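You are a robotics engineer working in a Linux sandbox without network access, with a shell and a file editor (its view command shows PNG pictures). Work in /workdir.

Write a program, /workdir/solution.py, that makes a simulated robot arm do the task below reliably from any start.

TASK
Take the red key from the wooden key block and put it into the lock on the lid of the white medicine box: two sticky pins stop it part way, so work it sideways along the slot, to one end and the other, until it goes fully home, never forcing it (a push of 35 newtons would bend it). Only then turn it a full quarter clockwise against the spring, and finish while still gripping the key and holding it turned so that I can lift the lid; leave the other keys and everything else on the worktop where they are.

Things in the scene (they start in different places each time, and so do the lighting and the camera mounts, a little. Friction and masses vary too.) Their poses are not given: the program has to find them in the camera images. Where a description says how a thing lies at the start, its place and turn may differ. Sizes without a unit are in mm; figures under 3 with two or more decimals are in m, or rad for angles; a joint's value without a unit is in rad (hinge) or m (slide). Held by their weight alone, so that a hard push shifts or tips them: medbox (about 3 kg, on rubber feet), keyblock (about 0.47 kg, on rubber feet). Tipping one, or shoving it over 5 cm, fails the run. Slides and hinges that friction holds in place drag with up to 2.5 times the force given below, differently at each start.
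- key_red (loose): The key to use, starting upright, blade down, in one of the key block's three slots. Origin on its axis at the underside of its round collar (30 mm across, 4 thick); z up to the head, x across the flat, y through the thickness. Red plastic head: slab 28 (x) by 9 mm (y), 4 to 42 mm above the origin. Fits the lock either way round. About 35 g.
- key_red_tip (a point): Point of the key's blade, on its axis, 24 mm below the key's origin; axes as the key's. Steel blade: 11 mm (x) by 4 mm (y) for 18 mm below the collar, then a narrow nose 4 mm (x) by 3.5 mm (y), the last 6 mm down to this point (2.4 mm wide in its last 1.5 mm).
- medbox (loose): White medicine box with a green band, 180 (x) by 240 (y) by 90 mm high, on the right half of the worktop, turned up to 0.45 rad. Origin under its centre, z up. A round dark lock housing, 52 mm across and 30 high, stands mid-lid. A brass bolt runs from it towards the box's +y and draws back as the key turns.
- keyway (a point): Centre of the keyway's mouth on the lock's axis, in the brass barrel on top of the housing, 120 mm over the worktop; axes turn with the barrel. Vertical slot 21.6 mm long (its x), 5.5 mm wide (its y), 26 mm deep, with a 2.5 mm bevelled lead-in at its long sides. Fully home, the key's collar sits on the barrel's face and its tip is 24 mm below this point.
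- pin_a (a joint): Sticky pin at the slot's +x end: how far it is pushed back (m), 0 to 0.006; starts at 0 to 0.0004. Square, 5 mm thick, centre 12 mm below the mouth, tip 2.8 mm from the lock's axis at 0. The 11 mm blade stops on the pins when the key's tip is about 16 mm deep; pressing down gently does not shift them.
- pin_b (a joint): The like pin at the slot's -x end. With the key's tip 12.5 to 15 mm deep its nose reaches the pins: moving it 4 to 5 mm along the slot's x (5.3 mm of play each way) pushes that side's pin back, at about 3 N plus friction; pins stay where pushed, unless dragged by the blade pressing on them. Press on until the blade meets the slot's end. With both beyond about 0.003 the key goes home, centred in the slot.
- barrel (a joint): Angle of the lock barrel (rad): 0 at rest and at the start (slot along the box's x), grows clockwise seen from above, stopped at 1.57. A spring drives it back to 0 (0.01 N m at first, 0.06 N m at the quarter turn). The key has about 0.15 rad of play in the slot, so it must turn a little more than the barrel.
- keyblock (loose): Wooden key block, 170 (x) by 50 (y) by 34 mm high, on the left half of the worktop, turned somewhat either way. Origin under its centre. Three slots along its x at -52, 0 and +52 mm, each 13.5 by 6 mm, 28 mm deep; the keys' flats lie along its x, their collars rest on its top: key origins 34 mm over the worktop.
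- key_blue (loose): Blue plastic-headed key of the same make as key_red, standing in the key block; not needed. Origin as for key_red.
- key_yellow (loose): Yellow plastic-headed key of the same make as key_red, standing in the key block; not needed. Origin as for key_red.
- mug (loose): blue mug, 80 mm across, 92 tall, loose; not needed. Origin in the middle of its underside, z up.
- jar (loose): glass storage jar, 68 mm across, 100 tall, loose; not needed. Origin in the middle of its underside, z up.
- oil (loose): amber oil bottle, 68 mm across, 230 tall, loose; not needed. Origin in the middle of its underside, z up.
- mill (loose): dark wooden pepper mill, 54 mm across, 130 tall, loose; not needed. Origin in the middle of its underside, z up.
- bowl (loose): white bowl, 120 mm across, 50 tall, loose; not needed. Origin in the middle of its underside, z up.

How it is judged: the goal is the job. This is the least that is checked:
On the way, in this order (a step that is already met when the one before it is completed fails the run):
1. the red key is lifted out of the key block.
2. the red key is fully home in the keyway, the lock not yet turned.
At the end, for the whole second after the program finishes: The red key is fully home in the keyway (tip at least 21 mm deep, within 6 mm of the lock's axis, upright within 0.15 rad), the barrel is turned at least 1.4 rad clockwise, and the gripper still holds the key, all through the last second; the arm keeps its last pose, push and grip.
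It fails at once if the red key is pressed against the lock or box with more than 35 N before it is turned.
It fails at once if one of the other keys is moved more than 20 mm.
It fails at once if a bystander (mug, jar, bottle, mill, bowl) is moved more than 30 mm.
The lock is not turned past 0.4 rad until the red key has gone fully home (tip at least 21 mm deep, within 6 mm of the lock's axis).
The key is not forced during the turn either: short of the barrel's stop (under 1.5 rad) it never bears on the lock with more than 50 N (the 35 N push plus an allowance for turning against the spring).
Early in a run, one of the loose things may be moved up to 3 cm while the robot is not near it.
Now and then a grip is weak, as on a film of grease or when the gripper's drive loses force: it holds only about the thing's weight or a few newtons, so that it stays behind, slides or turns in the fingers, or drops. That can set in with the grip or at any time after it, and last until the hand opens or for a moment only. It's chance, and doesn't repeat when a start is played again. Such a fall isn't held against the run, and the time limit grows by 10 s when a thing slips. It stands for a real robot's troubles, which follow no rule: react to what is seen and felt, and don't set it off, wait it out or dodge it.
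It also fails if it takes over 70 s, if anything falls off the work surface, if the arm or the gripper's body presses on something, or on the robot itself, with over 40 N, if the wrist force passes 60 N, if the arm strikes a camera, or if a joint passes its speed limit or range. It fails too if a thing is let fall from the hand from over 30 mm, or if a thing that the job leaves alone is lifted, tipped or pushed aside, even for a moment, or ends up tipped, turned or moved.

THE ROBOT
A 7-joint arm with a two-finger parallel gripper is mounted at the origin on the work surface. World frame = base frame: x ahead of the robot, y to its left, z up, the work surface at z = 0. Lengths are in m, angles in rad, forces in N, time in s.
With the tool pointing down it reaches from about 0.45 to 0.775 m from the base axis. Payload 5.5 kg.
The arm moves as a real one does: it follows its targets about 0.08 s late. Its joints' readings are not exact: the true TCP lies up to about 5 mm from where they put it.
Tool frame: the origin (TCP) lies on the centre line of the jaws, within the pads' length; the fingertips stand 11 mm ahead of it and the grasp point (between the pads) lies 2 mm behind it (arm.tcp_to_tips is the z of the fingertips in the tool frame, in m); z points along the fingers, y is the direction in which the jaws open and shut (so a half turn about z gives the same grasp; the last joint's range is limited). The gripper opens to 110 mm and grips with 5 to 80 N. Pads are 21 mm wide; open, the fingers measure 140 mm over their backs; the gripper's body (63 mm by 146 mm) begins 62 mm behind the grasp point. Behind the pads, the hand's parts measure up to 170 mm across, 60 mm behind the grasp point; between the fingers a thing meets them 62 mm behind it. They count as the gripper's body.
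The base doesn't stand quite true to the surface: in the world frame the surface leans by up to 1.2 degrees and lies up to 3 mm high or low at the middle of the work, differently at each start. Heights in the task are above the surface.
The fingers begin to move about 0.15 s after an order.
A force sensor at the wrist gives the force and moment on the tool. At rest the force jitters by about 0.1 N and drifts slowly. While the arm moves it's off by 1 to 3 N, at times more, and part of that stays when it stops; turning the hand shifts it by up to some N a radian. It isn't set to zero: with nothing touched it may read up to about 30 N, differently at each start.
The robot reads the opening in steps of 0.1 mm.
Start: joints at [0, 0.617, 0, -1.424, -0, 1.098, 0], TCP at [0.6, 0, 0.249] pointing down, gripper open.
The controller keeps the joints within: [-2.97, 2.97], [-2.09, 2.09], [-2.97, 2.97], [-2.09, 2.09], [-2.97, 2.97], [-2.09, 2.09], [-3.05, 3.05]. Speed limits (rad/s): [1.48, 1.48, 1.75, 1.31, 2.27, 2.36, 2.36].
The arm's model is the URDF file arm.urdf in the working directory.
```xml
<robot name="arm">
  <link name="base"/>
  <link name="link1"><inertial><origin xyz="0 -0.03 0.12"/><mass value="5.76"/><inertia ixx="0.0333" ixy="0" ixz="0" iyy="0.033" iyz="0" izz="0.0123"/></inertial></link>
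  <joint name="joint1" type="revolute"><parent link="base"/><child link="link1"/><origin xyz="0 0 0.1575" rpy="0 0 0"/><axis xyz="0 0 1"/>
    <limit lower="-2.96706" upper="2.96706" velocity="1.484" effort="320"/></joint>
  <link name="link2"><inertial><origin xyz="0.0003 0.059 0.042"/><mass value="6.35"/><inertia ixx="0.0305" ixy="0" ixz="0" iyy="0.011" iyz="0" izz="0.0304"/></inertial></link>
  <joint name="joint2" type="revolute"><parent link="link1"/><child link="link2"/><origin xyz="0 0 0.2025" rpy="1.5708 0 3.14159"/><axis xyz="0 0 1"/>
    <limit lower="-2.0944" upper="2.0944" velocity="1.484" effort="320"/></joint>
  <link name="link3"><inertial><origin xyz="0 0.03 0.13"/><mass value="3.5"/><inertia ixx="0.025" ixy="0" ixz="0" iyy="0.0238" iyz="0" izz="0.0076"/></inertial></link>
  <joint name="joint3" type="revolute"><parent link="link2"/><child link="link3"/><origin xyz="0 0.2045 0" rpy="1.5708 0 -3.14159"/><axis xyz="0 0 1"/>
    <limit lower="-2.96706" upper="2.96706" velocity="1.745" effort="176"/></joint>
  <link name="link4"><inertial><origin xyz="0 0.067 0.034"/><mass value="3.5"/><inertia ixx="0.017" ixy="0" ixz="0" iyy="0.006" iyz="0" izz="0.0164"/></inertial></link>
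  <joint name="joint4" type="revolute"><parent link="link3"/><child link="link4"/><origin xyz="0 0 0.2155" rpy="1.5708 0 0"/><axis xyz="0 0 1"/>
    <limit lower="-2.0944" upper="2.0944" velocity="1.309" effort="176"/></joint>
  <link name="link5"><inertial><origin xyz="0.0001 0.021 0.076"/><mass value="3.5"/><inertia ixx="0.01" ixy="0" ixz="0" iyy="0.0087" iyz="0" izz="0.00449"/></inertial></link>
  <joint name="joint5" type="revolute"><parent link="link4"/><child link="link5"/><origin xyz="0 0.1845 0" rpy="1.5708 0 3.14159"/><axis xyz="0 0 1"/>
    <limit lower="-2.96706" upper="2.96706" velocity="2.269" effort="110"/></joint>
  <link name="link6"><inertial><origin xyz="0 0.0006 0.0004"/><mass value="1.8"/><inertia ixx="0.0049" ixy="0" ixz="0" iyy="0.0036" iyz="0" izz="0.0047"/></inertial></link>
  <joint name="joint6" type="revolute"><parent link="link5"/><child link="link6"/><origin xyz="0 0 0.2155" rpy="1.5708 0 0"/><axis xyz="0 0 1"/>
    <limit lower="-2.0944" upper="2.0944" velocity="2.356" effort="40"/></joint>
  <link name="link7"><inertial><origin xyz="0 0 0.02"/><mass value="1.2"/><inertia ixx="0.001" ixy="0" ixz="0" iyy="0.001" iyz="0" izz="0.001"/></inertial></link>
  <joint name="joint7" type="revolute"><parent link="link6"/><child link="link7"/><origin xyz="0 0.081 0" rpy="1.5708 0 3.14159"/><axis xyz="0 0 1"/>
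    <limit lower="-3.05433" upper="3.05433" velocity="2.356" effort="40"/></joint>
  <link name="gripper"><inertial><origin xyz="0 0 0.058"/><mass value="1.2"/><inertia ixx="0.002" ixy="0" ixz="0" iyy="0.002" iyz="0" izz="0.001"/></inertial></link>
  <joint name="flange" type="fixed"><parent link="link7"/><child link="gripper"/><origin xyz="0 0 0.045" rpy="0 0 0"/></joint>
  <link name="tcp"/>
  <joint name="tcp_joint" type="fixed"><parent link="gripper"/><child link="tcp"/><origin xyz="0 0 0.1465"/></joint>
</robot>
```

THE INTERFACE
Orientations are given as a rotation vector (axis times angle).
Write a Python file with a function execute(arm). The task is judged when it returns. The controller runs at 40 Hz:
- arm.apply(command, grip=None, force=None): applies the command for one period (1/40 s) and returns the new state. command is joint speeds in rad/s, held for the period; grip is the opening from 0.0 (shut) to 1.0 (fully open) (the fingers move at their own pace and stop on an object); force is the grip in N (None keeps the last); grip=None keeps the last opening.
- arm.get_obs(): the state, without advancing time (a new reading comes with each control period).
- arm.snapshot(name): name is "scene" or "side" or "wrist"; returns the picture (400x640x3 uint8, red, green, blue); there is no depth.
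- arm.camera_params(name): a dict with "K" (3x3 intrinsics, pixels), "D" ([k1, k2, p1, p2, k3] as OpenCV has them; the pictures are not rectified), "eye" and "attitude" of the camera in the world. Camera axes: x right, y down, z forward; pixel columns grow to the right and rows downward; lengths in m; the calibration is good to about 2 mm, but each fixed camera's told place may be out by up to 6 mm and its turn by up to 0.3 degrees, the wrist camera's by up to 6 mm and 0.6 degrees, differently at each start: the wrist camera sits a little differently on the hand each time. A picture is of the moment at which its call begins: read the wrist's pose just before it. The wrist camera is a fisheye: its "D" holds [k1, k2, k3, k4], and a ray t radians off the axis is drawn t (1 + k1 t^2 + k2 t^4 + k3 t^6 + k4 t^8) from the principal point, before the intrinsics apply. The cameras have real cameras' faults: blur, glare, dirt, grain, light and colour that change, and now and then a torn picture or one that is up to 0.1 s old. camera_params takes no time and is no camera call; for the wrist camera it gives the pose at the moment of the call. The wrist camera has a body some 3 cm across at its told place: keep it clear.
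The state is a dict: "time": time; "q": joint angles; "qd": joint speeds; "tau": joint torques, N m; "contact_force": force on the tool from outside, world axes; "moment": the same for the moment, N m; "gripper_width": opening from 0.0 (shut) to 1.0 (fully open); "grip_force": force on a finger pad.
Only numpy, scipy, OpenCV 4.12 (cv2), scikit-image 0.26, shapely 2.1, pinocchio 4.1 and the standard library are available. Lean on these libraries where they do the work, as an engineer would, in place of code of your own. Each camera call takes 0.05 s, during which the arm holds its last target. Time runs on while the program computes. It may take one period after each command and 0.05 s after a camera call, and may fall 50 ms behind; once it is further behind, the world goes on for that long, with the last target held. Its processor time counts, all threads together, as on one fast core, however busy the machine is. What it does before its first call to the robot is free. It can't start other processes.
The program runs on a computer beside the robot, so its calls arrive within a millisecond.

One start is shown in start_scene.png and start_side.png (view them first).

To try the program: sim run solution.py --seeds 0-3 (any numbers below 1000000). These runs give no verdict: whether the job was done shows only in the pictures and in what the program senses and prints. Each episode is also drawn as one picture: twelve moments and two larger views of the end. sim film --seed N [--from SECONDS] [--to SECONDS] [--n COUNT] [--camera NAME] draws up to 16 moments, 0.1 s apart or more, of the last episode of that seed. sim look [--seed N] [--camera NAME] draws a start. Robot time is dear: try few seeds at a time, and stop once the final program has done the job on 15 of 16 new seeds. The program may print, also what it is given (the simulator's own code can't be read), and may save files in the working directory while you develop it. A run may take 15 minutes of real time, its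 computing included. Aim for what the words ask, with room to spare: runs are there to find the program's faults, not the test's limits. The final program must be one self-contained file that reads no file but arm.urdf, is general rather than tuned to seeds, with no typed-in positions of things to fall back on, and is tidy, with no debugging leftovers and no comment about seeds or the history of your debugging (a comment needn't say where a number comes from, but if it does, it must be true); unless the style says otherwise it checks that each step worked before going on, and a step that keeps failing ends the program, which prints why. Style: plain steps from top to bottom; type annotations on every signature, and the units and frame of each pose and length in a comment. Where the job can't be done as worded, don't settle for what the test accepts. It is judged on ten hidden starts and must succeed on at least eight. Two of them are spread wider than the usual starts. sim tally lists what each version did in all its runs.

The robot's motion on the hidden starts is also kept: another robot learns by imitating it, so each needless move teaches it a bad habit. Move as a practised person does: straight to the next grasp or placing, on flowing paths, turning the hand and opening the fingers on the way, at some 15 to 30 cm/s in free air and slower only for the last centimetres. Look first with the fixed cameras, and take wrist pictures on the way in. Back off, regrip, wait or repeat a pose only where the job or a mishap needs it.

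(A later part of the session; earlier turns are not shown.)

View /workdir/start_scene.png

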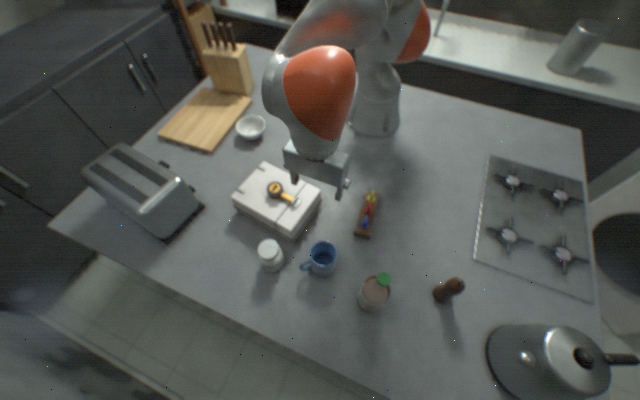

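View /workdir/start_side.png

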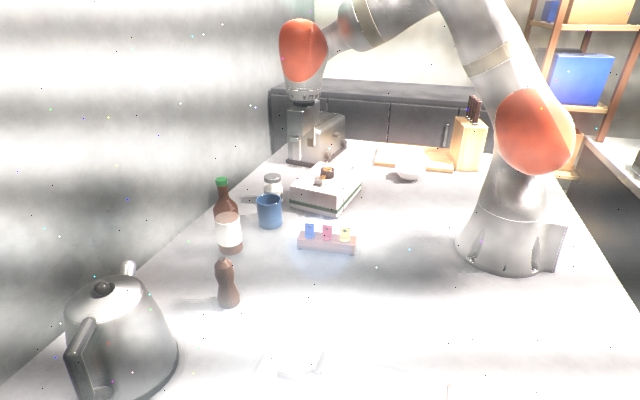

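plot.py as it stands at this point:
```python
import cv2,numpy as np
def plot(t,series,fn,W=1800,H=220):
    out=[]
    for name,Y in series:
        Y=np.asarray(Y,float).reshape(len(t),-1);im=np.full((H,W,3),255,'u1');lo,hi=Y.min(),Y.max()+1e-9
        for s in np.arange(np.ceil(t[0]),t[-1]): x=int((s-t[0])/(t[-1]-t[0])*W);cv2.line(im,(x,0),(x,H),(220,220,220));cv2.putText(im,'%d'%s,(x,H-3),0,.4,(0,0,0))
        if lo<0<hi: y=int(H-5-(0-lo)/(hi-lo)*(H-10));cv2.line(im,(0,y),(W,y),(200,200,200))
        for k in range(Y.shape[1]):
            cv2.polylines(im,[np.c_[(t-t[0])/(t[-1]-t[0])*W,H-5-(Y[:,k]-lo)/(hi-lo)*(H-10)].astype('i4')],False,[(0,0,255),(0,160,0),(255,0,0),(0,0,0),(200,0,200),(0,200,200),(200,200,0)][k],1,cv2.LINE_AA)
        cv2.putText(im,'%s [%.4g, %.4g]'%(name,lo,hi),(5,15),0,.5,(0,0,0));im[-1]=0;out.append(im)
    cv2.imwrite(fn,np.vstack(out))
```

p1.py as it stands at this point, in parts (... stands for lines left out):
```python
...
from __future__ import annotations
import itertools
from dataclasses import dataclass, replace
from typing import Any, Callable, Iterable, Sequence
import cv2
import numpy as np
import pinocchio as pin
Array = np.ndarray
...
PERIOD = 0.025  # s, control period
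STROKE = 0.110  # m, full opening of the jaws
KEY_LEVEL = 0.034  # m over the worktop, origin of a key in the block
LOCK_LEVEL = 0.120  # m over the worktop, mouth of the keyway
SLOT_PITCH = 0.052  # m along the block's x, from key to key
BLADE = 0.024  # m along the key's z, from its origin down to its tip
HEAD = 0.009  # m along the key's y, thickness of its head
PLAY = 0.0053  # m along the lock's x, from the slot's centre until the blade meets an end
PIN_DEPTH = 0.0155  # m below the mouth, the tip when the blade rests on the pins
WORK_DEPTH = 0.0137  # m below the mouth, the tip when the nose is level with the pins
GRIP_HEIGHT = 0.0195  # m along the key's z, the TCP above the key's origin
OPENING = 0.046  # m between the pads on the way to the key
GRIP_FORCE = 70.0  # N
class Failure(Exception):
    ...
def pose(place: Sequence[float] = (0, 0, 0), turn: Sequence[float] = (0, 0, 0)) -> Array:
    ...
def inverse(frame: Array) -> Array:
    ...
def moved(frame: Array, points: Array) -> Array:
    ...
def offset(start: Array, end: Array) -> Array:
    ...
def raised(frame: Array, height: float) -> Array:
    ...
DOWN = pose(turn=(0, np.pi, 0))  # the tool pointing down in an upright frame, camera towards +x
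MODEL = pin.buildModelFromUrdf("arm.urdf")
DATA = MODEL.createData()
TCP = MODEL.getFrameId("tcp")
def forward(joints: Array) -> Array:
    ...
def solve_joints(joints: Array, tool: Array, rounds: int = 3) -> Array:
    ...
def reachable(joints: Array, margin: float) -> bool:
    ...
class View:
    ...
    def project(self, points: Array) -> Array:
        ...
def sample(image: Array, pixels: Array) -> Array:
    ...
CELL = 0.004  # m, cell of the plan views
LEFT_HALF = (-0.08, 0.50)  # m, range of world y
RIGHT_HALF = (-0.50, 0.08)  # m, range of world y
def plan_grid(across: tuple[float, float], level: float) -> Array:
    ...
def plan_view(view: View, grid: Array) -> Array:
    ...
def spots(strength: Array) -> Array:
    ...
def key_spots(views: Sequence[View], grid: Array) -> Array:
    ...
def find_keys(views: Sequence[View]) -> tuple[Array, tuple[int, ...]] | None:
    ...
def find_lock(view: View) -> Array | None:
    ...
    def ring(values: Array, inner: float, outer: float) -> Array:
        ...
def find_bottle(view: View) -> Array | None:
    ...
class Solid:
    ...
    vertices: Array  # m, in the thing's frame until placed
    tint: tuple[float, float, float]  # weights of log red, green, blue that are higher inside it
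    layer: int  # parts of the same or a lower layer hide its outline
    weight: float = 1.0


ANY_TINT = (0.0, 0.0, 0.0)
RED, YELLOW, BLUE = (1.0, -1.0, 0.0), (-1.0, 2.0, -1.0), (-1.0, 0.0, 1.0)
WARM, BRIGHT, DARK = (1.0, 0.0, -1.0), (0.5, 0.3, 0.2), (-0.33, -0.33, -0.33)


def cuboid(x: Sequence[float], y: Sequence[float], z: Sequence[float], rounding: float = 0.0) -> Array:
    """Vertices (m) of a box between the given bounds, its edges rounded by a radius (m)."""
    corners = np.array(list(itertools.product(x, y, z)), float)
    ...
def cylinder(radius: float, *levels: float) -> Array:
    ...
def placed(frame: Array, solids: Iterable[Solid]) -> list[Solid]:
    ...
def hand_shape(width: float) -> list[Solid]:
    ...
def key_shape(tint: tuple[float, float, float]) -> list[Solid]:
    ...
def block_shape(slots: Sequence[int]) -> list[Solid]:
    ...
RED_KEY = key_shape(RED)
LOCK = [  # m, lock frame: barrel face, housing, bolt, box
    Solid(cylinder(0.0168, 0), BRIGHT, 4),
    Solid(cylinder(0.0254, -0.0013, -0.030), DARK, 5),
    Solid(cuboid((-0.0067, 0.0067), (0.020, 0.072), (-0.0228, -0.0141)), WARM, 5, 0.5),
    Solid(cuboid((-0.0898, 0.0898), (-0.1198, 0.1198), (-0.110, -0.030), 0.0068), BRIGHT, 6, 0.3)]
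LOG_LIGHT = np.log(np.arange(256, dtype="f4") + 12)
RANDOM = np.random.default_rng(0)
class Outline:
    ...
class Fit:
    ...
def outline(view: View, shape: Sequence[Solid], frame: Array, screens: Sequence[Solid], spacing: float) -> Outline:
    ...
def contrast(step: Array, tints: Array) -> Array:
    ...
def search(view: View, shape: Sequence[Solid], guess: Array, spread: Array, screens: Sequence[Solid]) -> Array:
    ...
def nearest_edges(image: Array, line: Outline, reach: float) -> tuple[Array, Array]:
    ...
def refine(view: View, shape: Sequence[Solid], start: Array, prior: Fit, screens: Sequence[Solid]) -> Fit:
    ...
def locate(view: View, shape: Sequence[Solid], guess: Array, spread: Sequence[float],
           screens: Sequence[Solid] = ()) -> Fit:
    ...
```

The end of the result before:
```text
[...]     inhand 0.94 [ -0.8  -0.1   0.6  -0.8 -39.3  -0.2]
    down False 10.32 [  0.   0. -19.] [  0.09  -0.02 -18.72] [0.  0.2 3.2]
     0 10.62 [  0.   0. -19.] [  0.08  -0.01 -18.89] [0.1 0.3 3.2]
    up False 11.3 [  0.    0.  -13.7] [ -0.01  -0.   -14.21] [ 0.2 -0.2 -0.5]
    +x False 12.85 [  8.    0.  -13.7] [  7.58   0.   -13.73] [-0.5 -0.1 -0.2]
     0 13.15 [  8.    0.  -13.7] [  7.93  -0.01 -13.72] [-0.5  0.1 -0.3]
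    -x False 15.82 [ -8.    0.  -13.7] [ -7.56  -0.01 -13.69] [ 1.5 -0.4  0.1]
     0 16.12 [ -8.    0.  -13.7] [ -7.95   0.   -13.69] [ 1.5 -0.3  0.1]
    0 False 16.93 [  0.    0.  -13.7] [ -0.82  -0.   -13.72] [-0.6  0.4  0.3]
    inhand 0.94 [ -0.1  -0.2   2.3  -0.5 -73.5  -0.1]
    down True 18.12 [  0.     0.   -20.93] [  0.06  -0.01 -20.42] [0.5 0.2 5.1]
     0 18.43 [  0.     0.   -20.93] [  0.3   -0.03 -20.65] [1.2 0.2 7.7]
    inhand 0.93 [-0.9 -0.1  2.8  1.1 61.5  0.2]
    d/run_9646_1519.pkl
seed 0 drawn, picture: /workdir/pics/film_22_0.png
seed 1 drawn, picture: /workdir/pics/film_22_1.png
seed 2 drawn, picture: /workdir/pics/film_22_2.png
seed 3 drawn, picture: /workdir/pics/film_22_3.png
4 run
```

```bash
cd /workdir; cat > pl.py <<'E'
import sys,pickle
from p1 import *
from plot import plot
log,pics=pickle.load(open(sys.argv[1],'rb'));t0=float(sys.argv[2]);t1=float(sys.argv[3]) if len(sys.argv)>3 else 99
log=[l for l in log if t0<=l[0]['time']<=t1]
t=np.array([o['time'] for o,q in log]);T=[forward(o['q']) for o,q in log];P=np.array([x[:3,3] for x in T])
F=np.array([o['contact_force'] for o,q in log]);M=np.array([o['moment'] for o,q in log])
plot(t,[('P',P-P[-1]),('v',np.gradient(P,t,axis=0)),('F',F-F[0]),('M',M-M[0]),('Mz',(M-M[0])[:,2]),('yaw',[np.arctan2(-x[1,0],-x[0,0]) for x in T]),('w',np.clip([o['gripper_width']*110 for o,q in log],0,12)),('gf',[o['grip_force'] for o,q in log])],'z.png',H=170)
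E
python3 pl.py d/run_9634_1565.pkl 7; cp z.png z1.png;  python3 pl.py d/run_9646_1519.pkl 2; cat > t6.py <<'E'
import pickle,cv2,numpy as np
ims=[]
for f in ['9634_1565','9795_1456','9794_1604','9646_1519']:
    log,pics=pickle.load(open(f'd/run_{f}.pkl','rb'));w=[p for p in pics if p[0]=='wrist']
    ims.append(np.hstack([cv2.resize(w[i][3][205:295,320:400,::-1],None,fx=4,fy=4,interpolation=cv2.INTER_CUBIC) for i in (4,5,6,10,11,-1)]))
cv2.imwrite('z2.png',np.vstack(ims))
E
python3 t6.py
```

View /workdir/z1.png

View /workdir/z.png

View /workdir/z2.png

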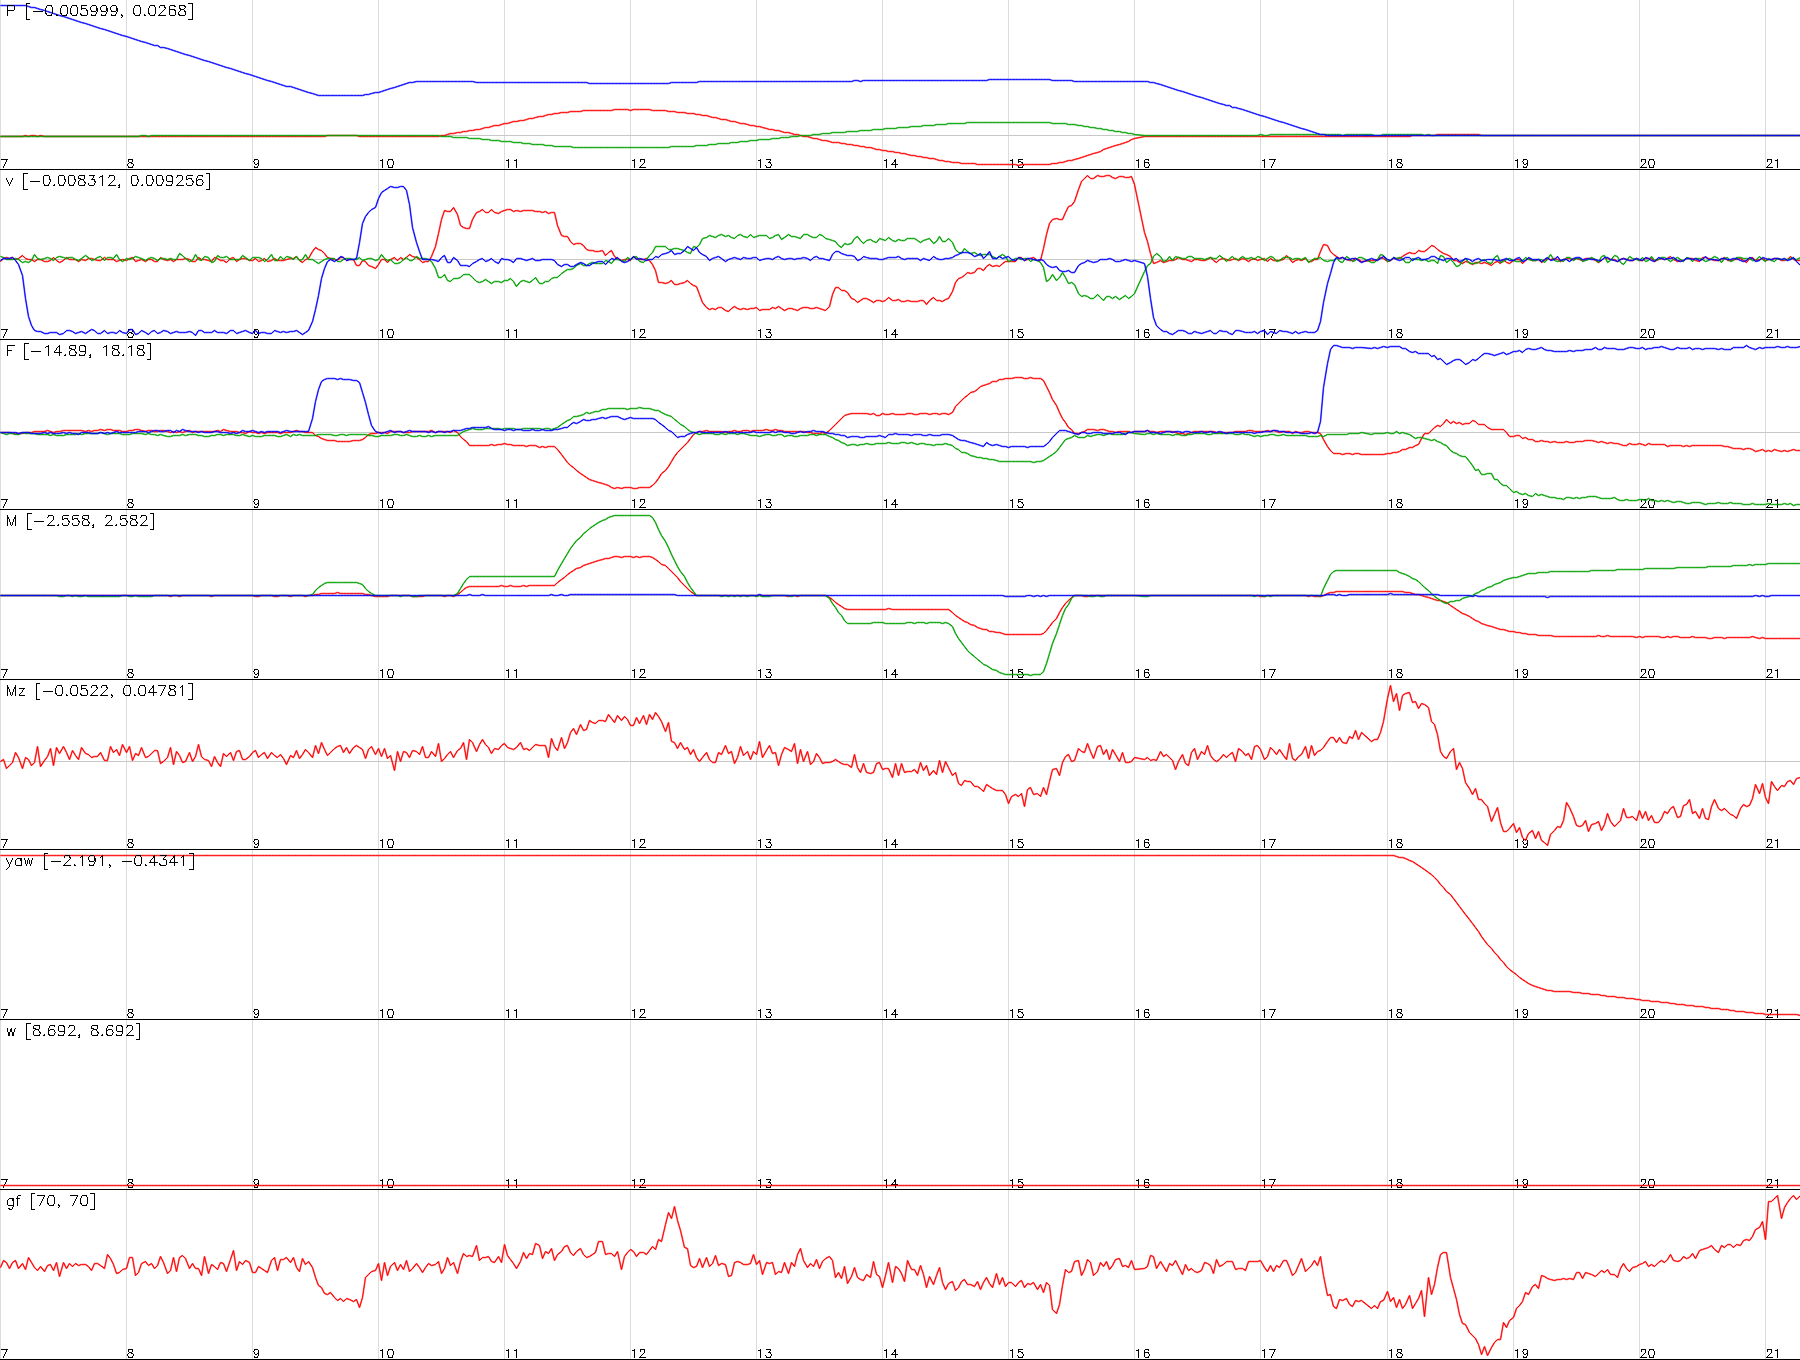

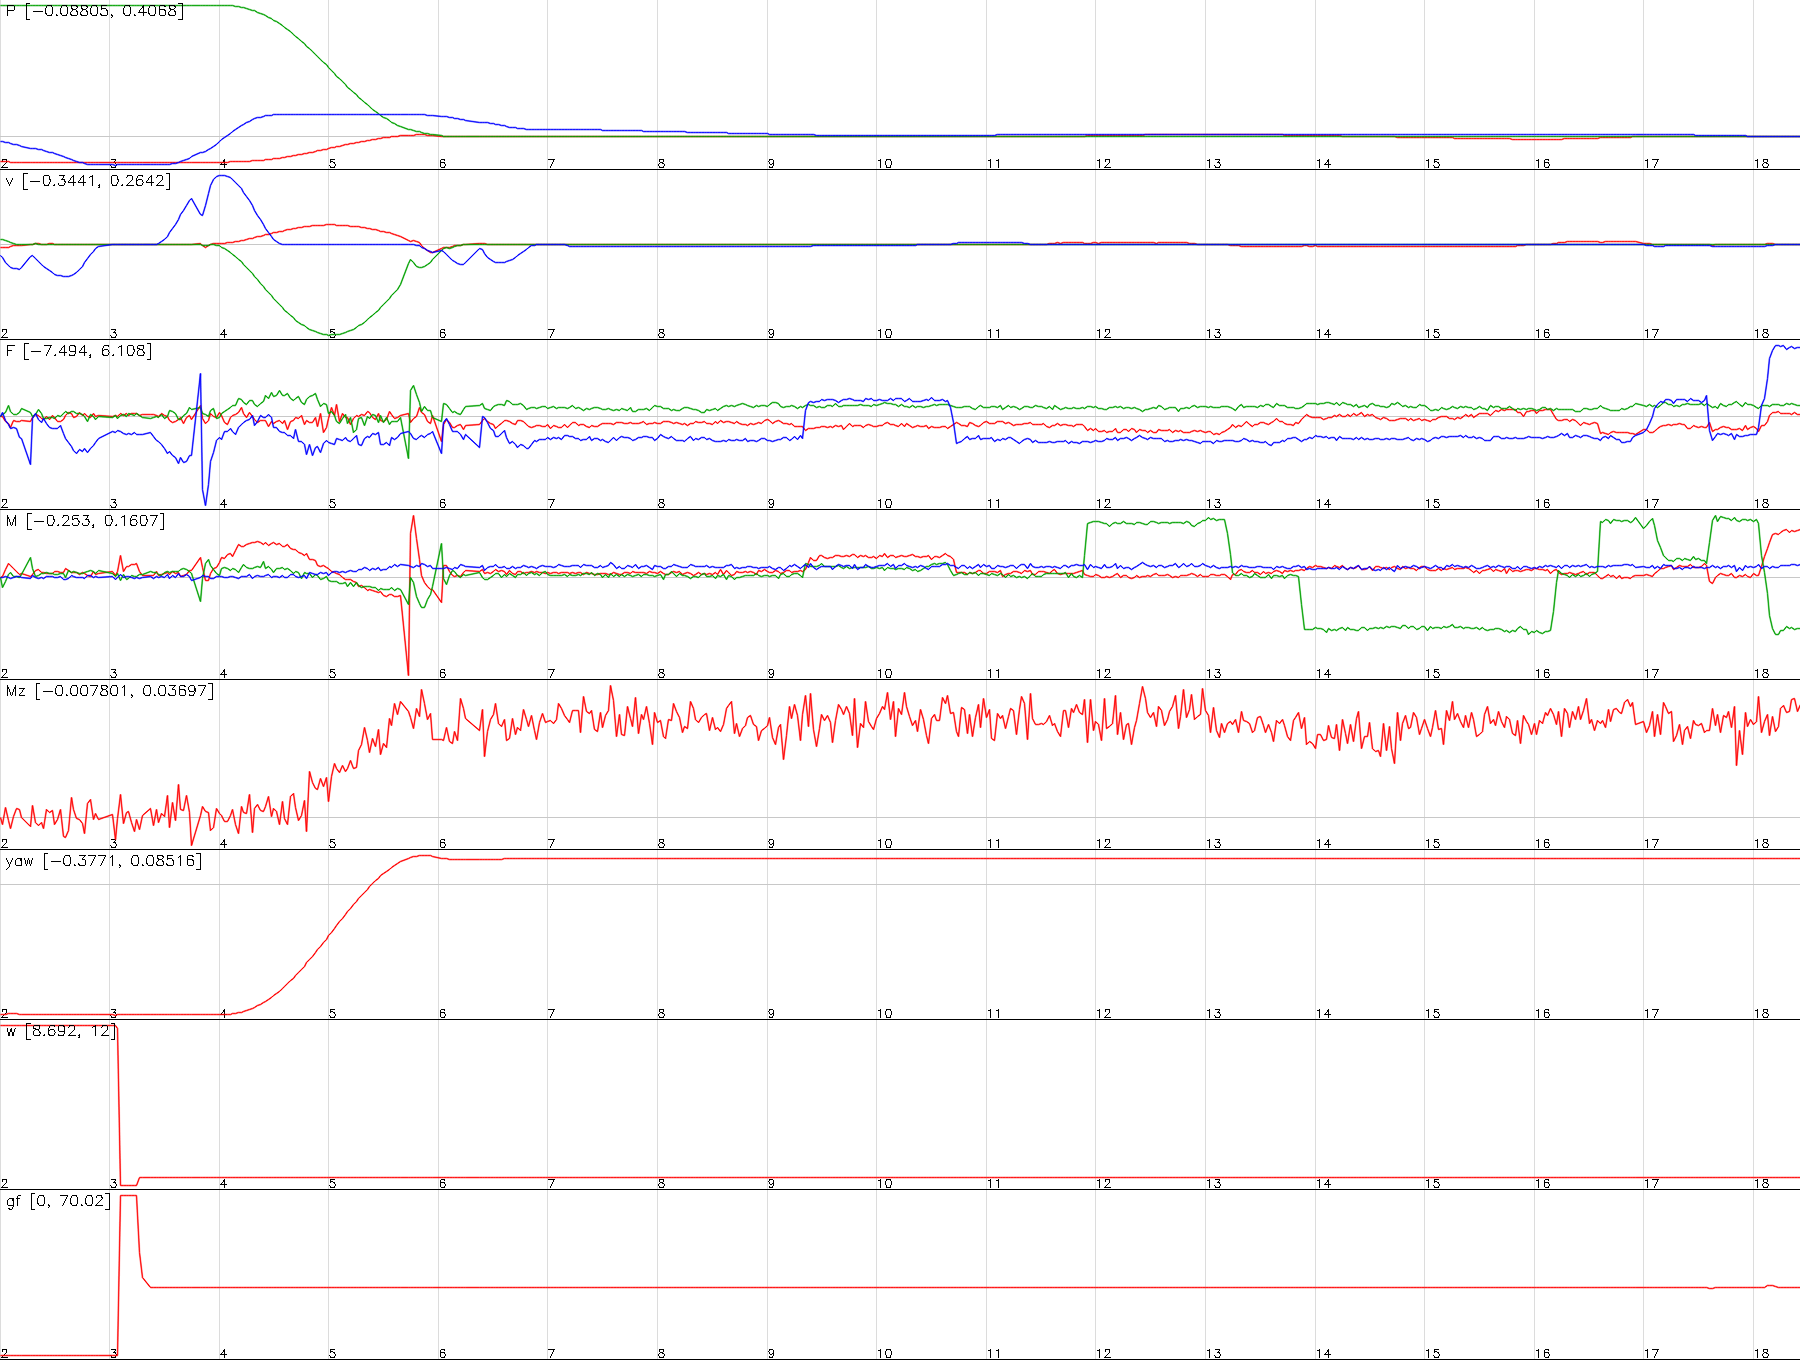

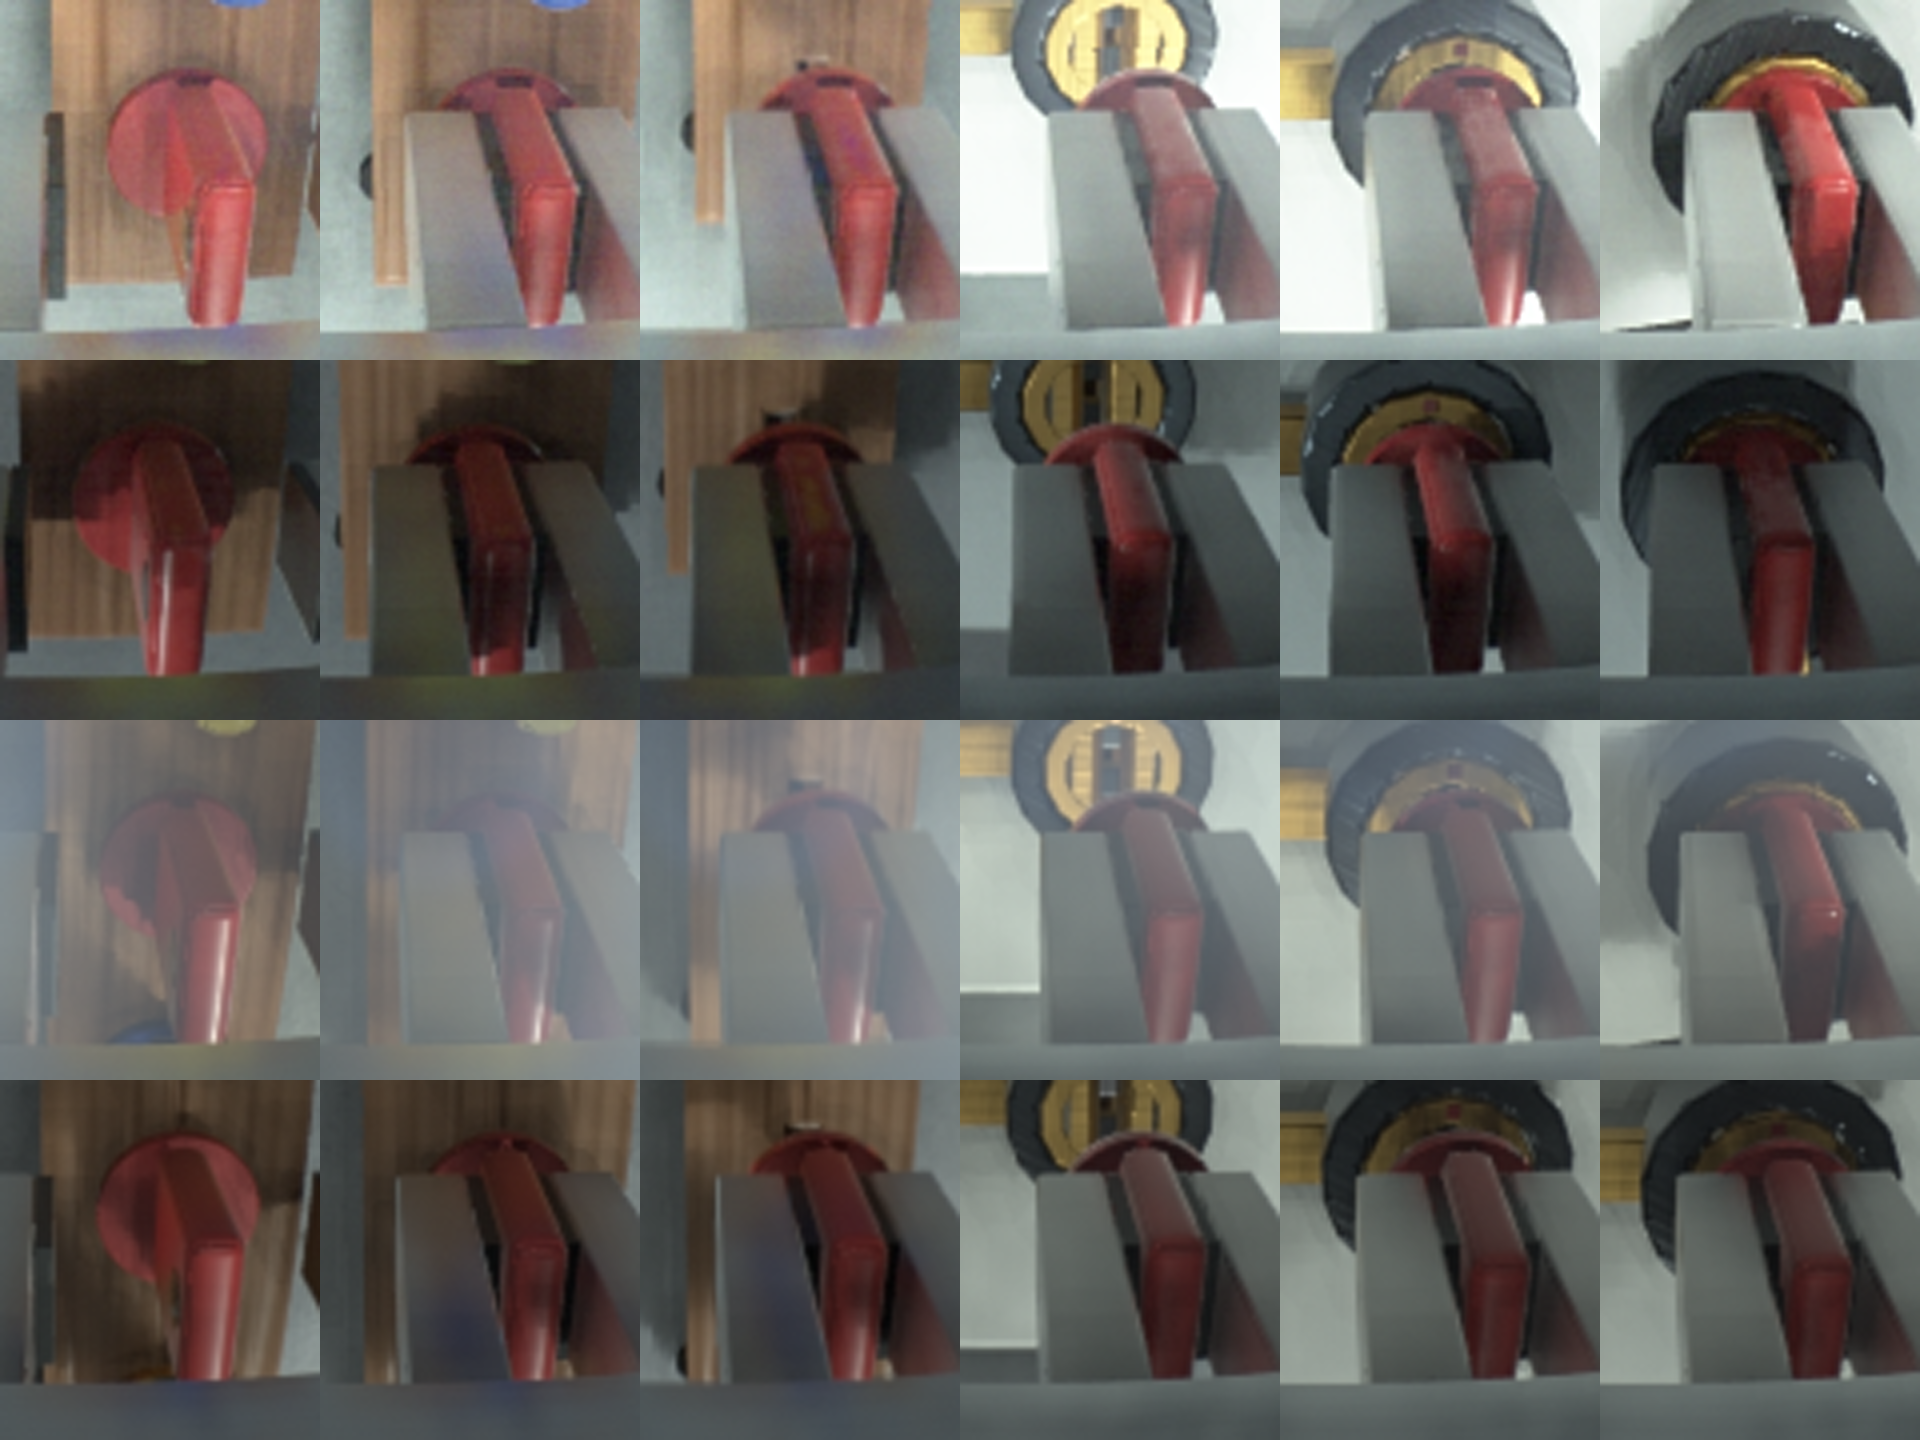

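```bash
cd /workdir; sed -i 's/^RED, YELLOW, BLUE = (1.0, -1.0, 0.0)/RED, YELLOW, BLUE = (1.0, -1.5, 0.5)/' p1.py; cat p1.py p2.py > cur.py; cat > t7.py <<'E'
from cur import *
import pickle,time
np.set_printoptions(precision=2,suppress=True,linewidth=200)
for f in ['9634_1565','9795_1456','9794_1604','9646_1519']:
    log,pics=pickle.load(open(f'd/run_{f}.pkl','rb'));w=[p for p in pics if p[0]=='wrist']
    L=[o for o,q in log if 10.2<o['time']<15.5];F=np.array([o['contact_force'] for o in L]);M=np.array([o['moment'] for o in L]);F-=F[0];M-=M[0]
    print(f,'lever',(F[:,0]@-M[:,1]+F[:,1]@M[:,0])/(F[:,:2]**2).sum())
    def V(p): return View(p[3],p[2]['K'],p[2]['D'],pose(p[2]['eye'],p[2]['attitude']),True)
    def H(p): return placed(forward(p[4]['q']),hand_shape(p[4]['gripper_width']*.11))
    v=V(w[0]);m=locate(replace(v,camera=np.eye(4)),placed(inverse(v.camera),H(w[0])),np.eye(4),[.0035]*3+[.005]*3)
    held=inverse(pose((0,0,GRIP_HEIGHT))@DOWN)
    for p in w[4:]:
        v=V(p);v.camera=v.camera@inverse(m.frame);E=forward(p[4]['q'])@held
        sig=np.array([.0004,.0004,.008,.003,.01,.003]);t=time.time()
        a=refine(v,RED_KEY,E,Fit(E,np.diag(sig**-2),0),H(p));t1=time.time();b=locate(v,RED_KEY,E,sig,H(p))
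        print('  %.2f'%p[4]['time'],'%.2f'%a.quality,offset(E,a.frame)[[0,2,4]]*1e3,'%.2f'%b.quality,offset(E,b.frame)[[0,2,4]]*1e3,len(outline(v,RED_KEY,E,H(p),.012).pixels),'%.3f %.3f'%(t1-t,time.time()-t1))
E
python3 t7.py
```

View /workdir/pics/film_22_1.png

```text
9634_1565 lever 0.22607368855458307
  2.98 0.95 [ 0.09 -0.32 -0.67] 0.95 [ 0.06 -0.39  0.4 ] 62 0.009 0.023
  3.38 0.95 [ 0.02 -0.29  0.56] 0.95 [ 0.02 -0.31  0.56] 18 0.007 0.013
  3.83 0.82 [-0.17  0.67 -0.03] 0.82 [-0.17  0.68 -0.04] 18 0.006 0.013
  5.67 1.00 [-0.05  0.27  0.26] 1.00 [-0.05  0.27  0.27] 18 0.005 0.017
  5.97 0.78 [-0.04  0.39  0.16] 0.78 [-0.06  0.5  -0.06] 18 0.008 0.013
  6.28 1.00 [-0.11  1.11 -0.59] 0.94 [-0.11  1.01 -0.48] 18 0.006 0.013
  6.33 1.00 [-0.07  1.22 -0.84] 1.00 [-0.07  1.21 -0.85] 18 0.007 0.011
  16.00 0.95 [ 0.05 -0.5   0.64] 0.95 [ 0.05 -0.49  0.64] 18 0.008 0.017
  17.80 1.00 [-0.03  0.09 -0.18] 1.00 [-0.03  0.17 -0.29] 18 0.007 0.012
  21.27 0.84 [ 0.11 -0.8   1.11] 0.84 [ 0.1  -0.79  1.1 ] 18 0.006 0.013
9795_1456 lever 0.22847707540829418
  2.75 0.95 [-0.04 -0.09 -2.27] 0.97 [-0.1  -0.11 -2.56] 60 0.009 0.021
  3.15 0.76 [-0.06  0.23  0.6 ] 0.82 [-0.09  0.45  0.69] 17 0.006 0.013
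  3.60 0.84 [-0.02 -0.55  0.52] 0.83 [ 0.04 -1.06  0.45] 17 0.006 0.015
  5.42 1.00 [-0.11  0.73  0.29] 1.00 [-0.1   0.66  0.21] 17 0.007 0.016
  5.72 0.71 [-0.04  0.33  0.32] 0.71 [-0.05  0.22  0.33] 17 0.006 0.013
  6.03 0.76 [-0.06 -0.12  0.47] 0.76 [-0.06 -0.12  0.47] 17 0.006 0.013
  6.08 0.81 [-0.12  1.62 -0.18] 1.00 [-0.13  1.35  0.05] 17 0.008 0.017
  15.55 0.84 [ 0.05 -0.42  0.24] 0.94 [-0.04 -0.53  0.3 ] 17 0.006 0.013
  17.25 1.00 [-0.05 -0.03  0.64] 1.00 [-0.05 -0.03  0.64] 17 0.006 0.016
  20.73 1.00 [-0.02  0.47 -0.04] 1.00 [-0.05  0.76 -0.07] 17 0.009 0.017
9794_1604 lever 0.22795156837659045
  2.58 0.79 [-0.11 -0.41  0.91] 0.77 [-0.1  -0.46  1.52] 61 0.007 0.016
  2.98 0.22 [ 0.03  0.56 -0.25] 0.17 [ 0.02  0.29 -0.24] 18 0.006 0.016
  3.42 0.61 [ 0.09 -0.14  0.24] 0.61 [ 0.08 -0.15  0.16] 18 0.008 0.015
  5.62 0.89 [0.04 0.19 0.25] 0.94 [0.04 0.19 0.28] 18 0.006 0.014
  5.92 0.78 [0.08 0.14 0.37] 0.78 [0.08 0.07 0.42] 18 0.008 0.018
  6.22 0.67 [0.02 0.33 0.13] 0.67 [0.02 0.33 0.13] 18 0.008 0.013
  6.28 0.56 [ 0.03  0.29 -0.01] 0.56 [ 0.03  0.3  -0.02] 18 0.006 0.012
  16.05 0.83 [0.07 0.09 0.5 ] 0.83 [0.07 0.09 0.5 ] 18 0.007 0.017
  17.85 0.28 [0.04 0.35 0.3 ] 0.28 [0.04 0.34 0.3 ] 18 0.008 0.013
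  21.32 0.78 [ 0.14 -0.14 -0.04] 0.78 [ 0.14 -0.14 -0.03] 18 0.006 0.012
9646_1519 lever 0.1919881264454473
  2.90 0.83 [-0.15 -1.05  0.58] 0.82 [-0.15 -1.06  0.32] 60 0.008 0.018
  3.30 1.00 [-0.05 -0.12 -0.13] 1.00 [-0.05 -0.12 -0.12] 18 0.008 0.017
  3.75 0.89 [-0.02 -0.09  0.37] 0.94 [-0.02 -0.19  0.48] 18 0.006 0.015
  5.65 1.00 [-0.05  1.75 -0.29] 1.00 [-0.05  1.73 -0.3 ] 18 0.007 0.016
  5.95 0.88 [-0.05  2.53 -0.26] 0.88 [-0.05  2.53 -0.27] 18 0.008 0.015
  6.25 0.94 [-0.05  2.53 -0.27] 0.94 [-0.05  2.53 -0.27] 18 0.007 0.015
  6.30 0.88 [-0.07  2.53 -0.23] 0.88 [-0.07  2.52 -0.23] 18 0.008 0.016
  16.93 0.72 [ 0.04 -1.11  0.93] 0.83 [ 0.05 -0.94  1.  ] 18 0.007 0.014
  18.43 0.94 [0.1  3.12 0.47] 0.94 [0.09 3.14 0.6 ] 18 0.006 0.017
```

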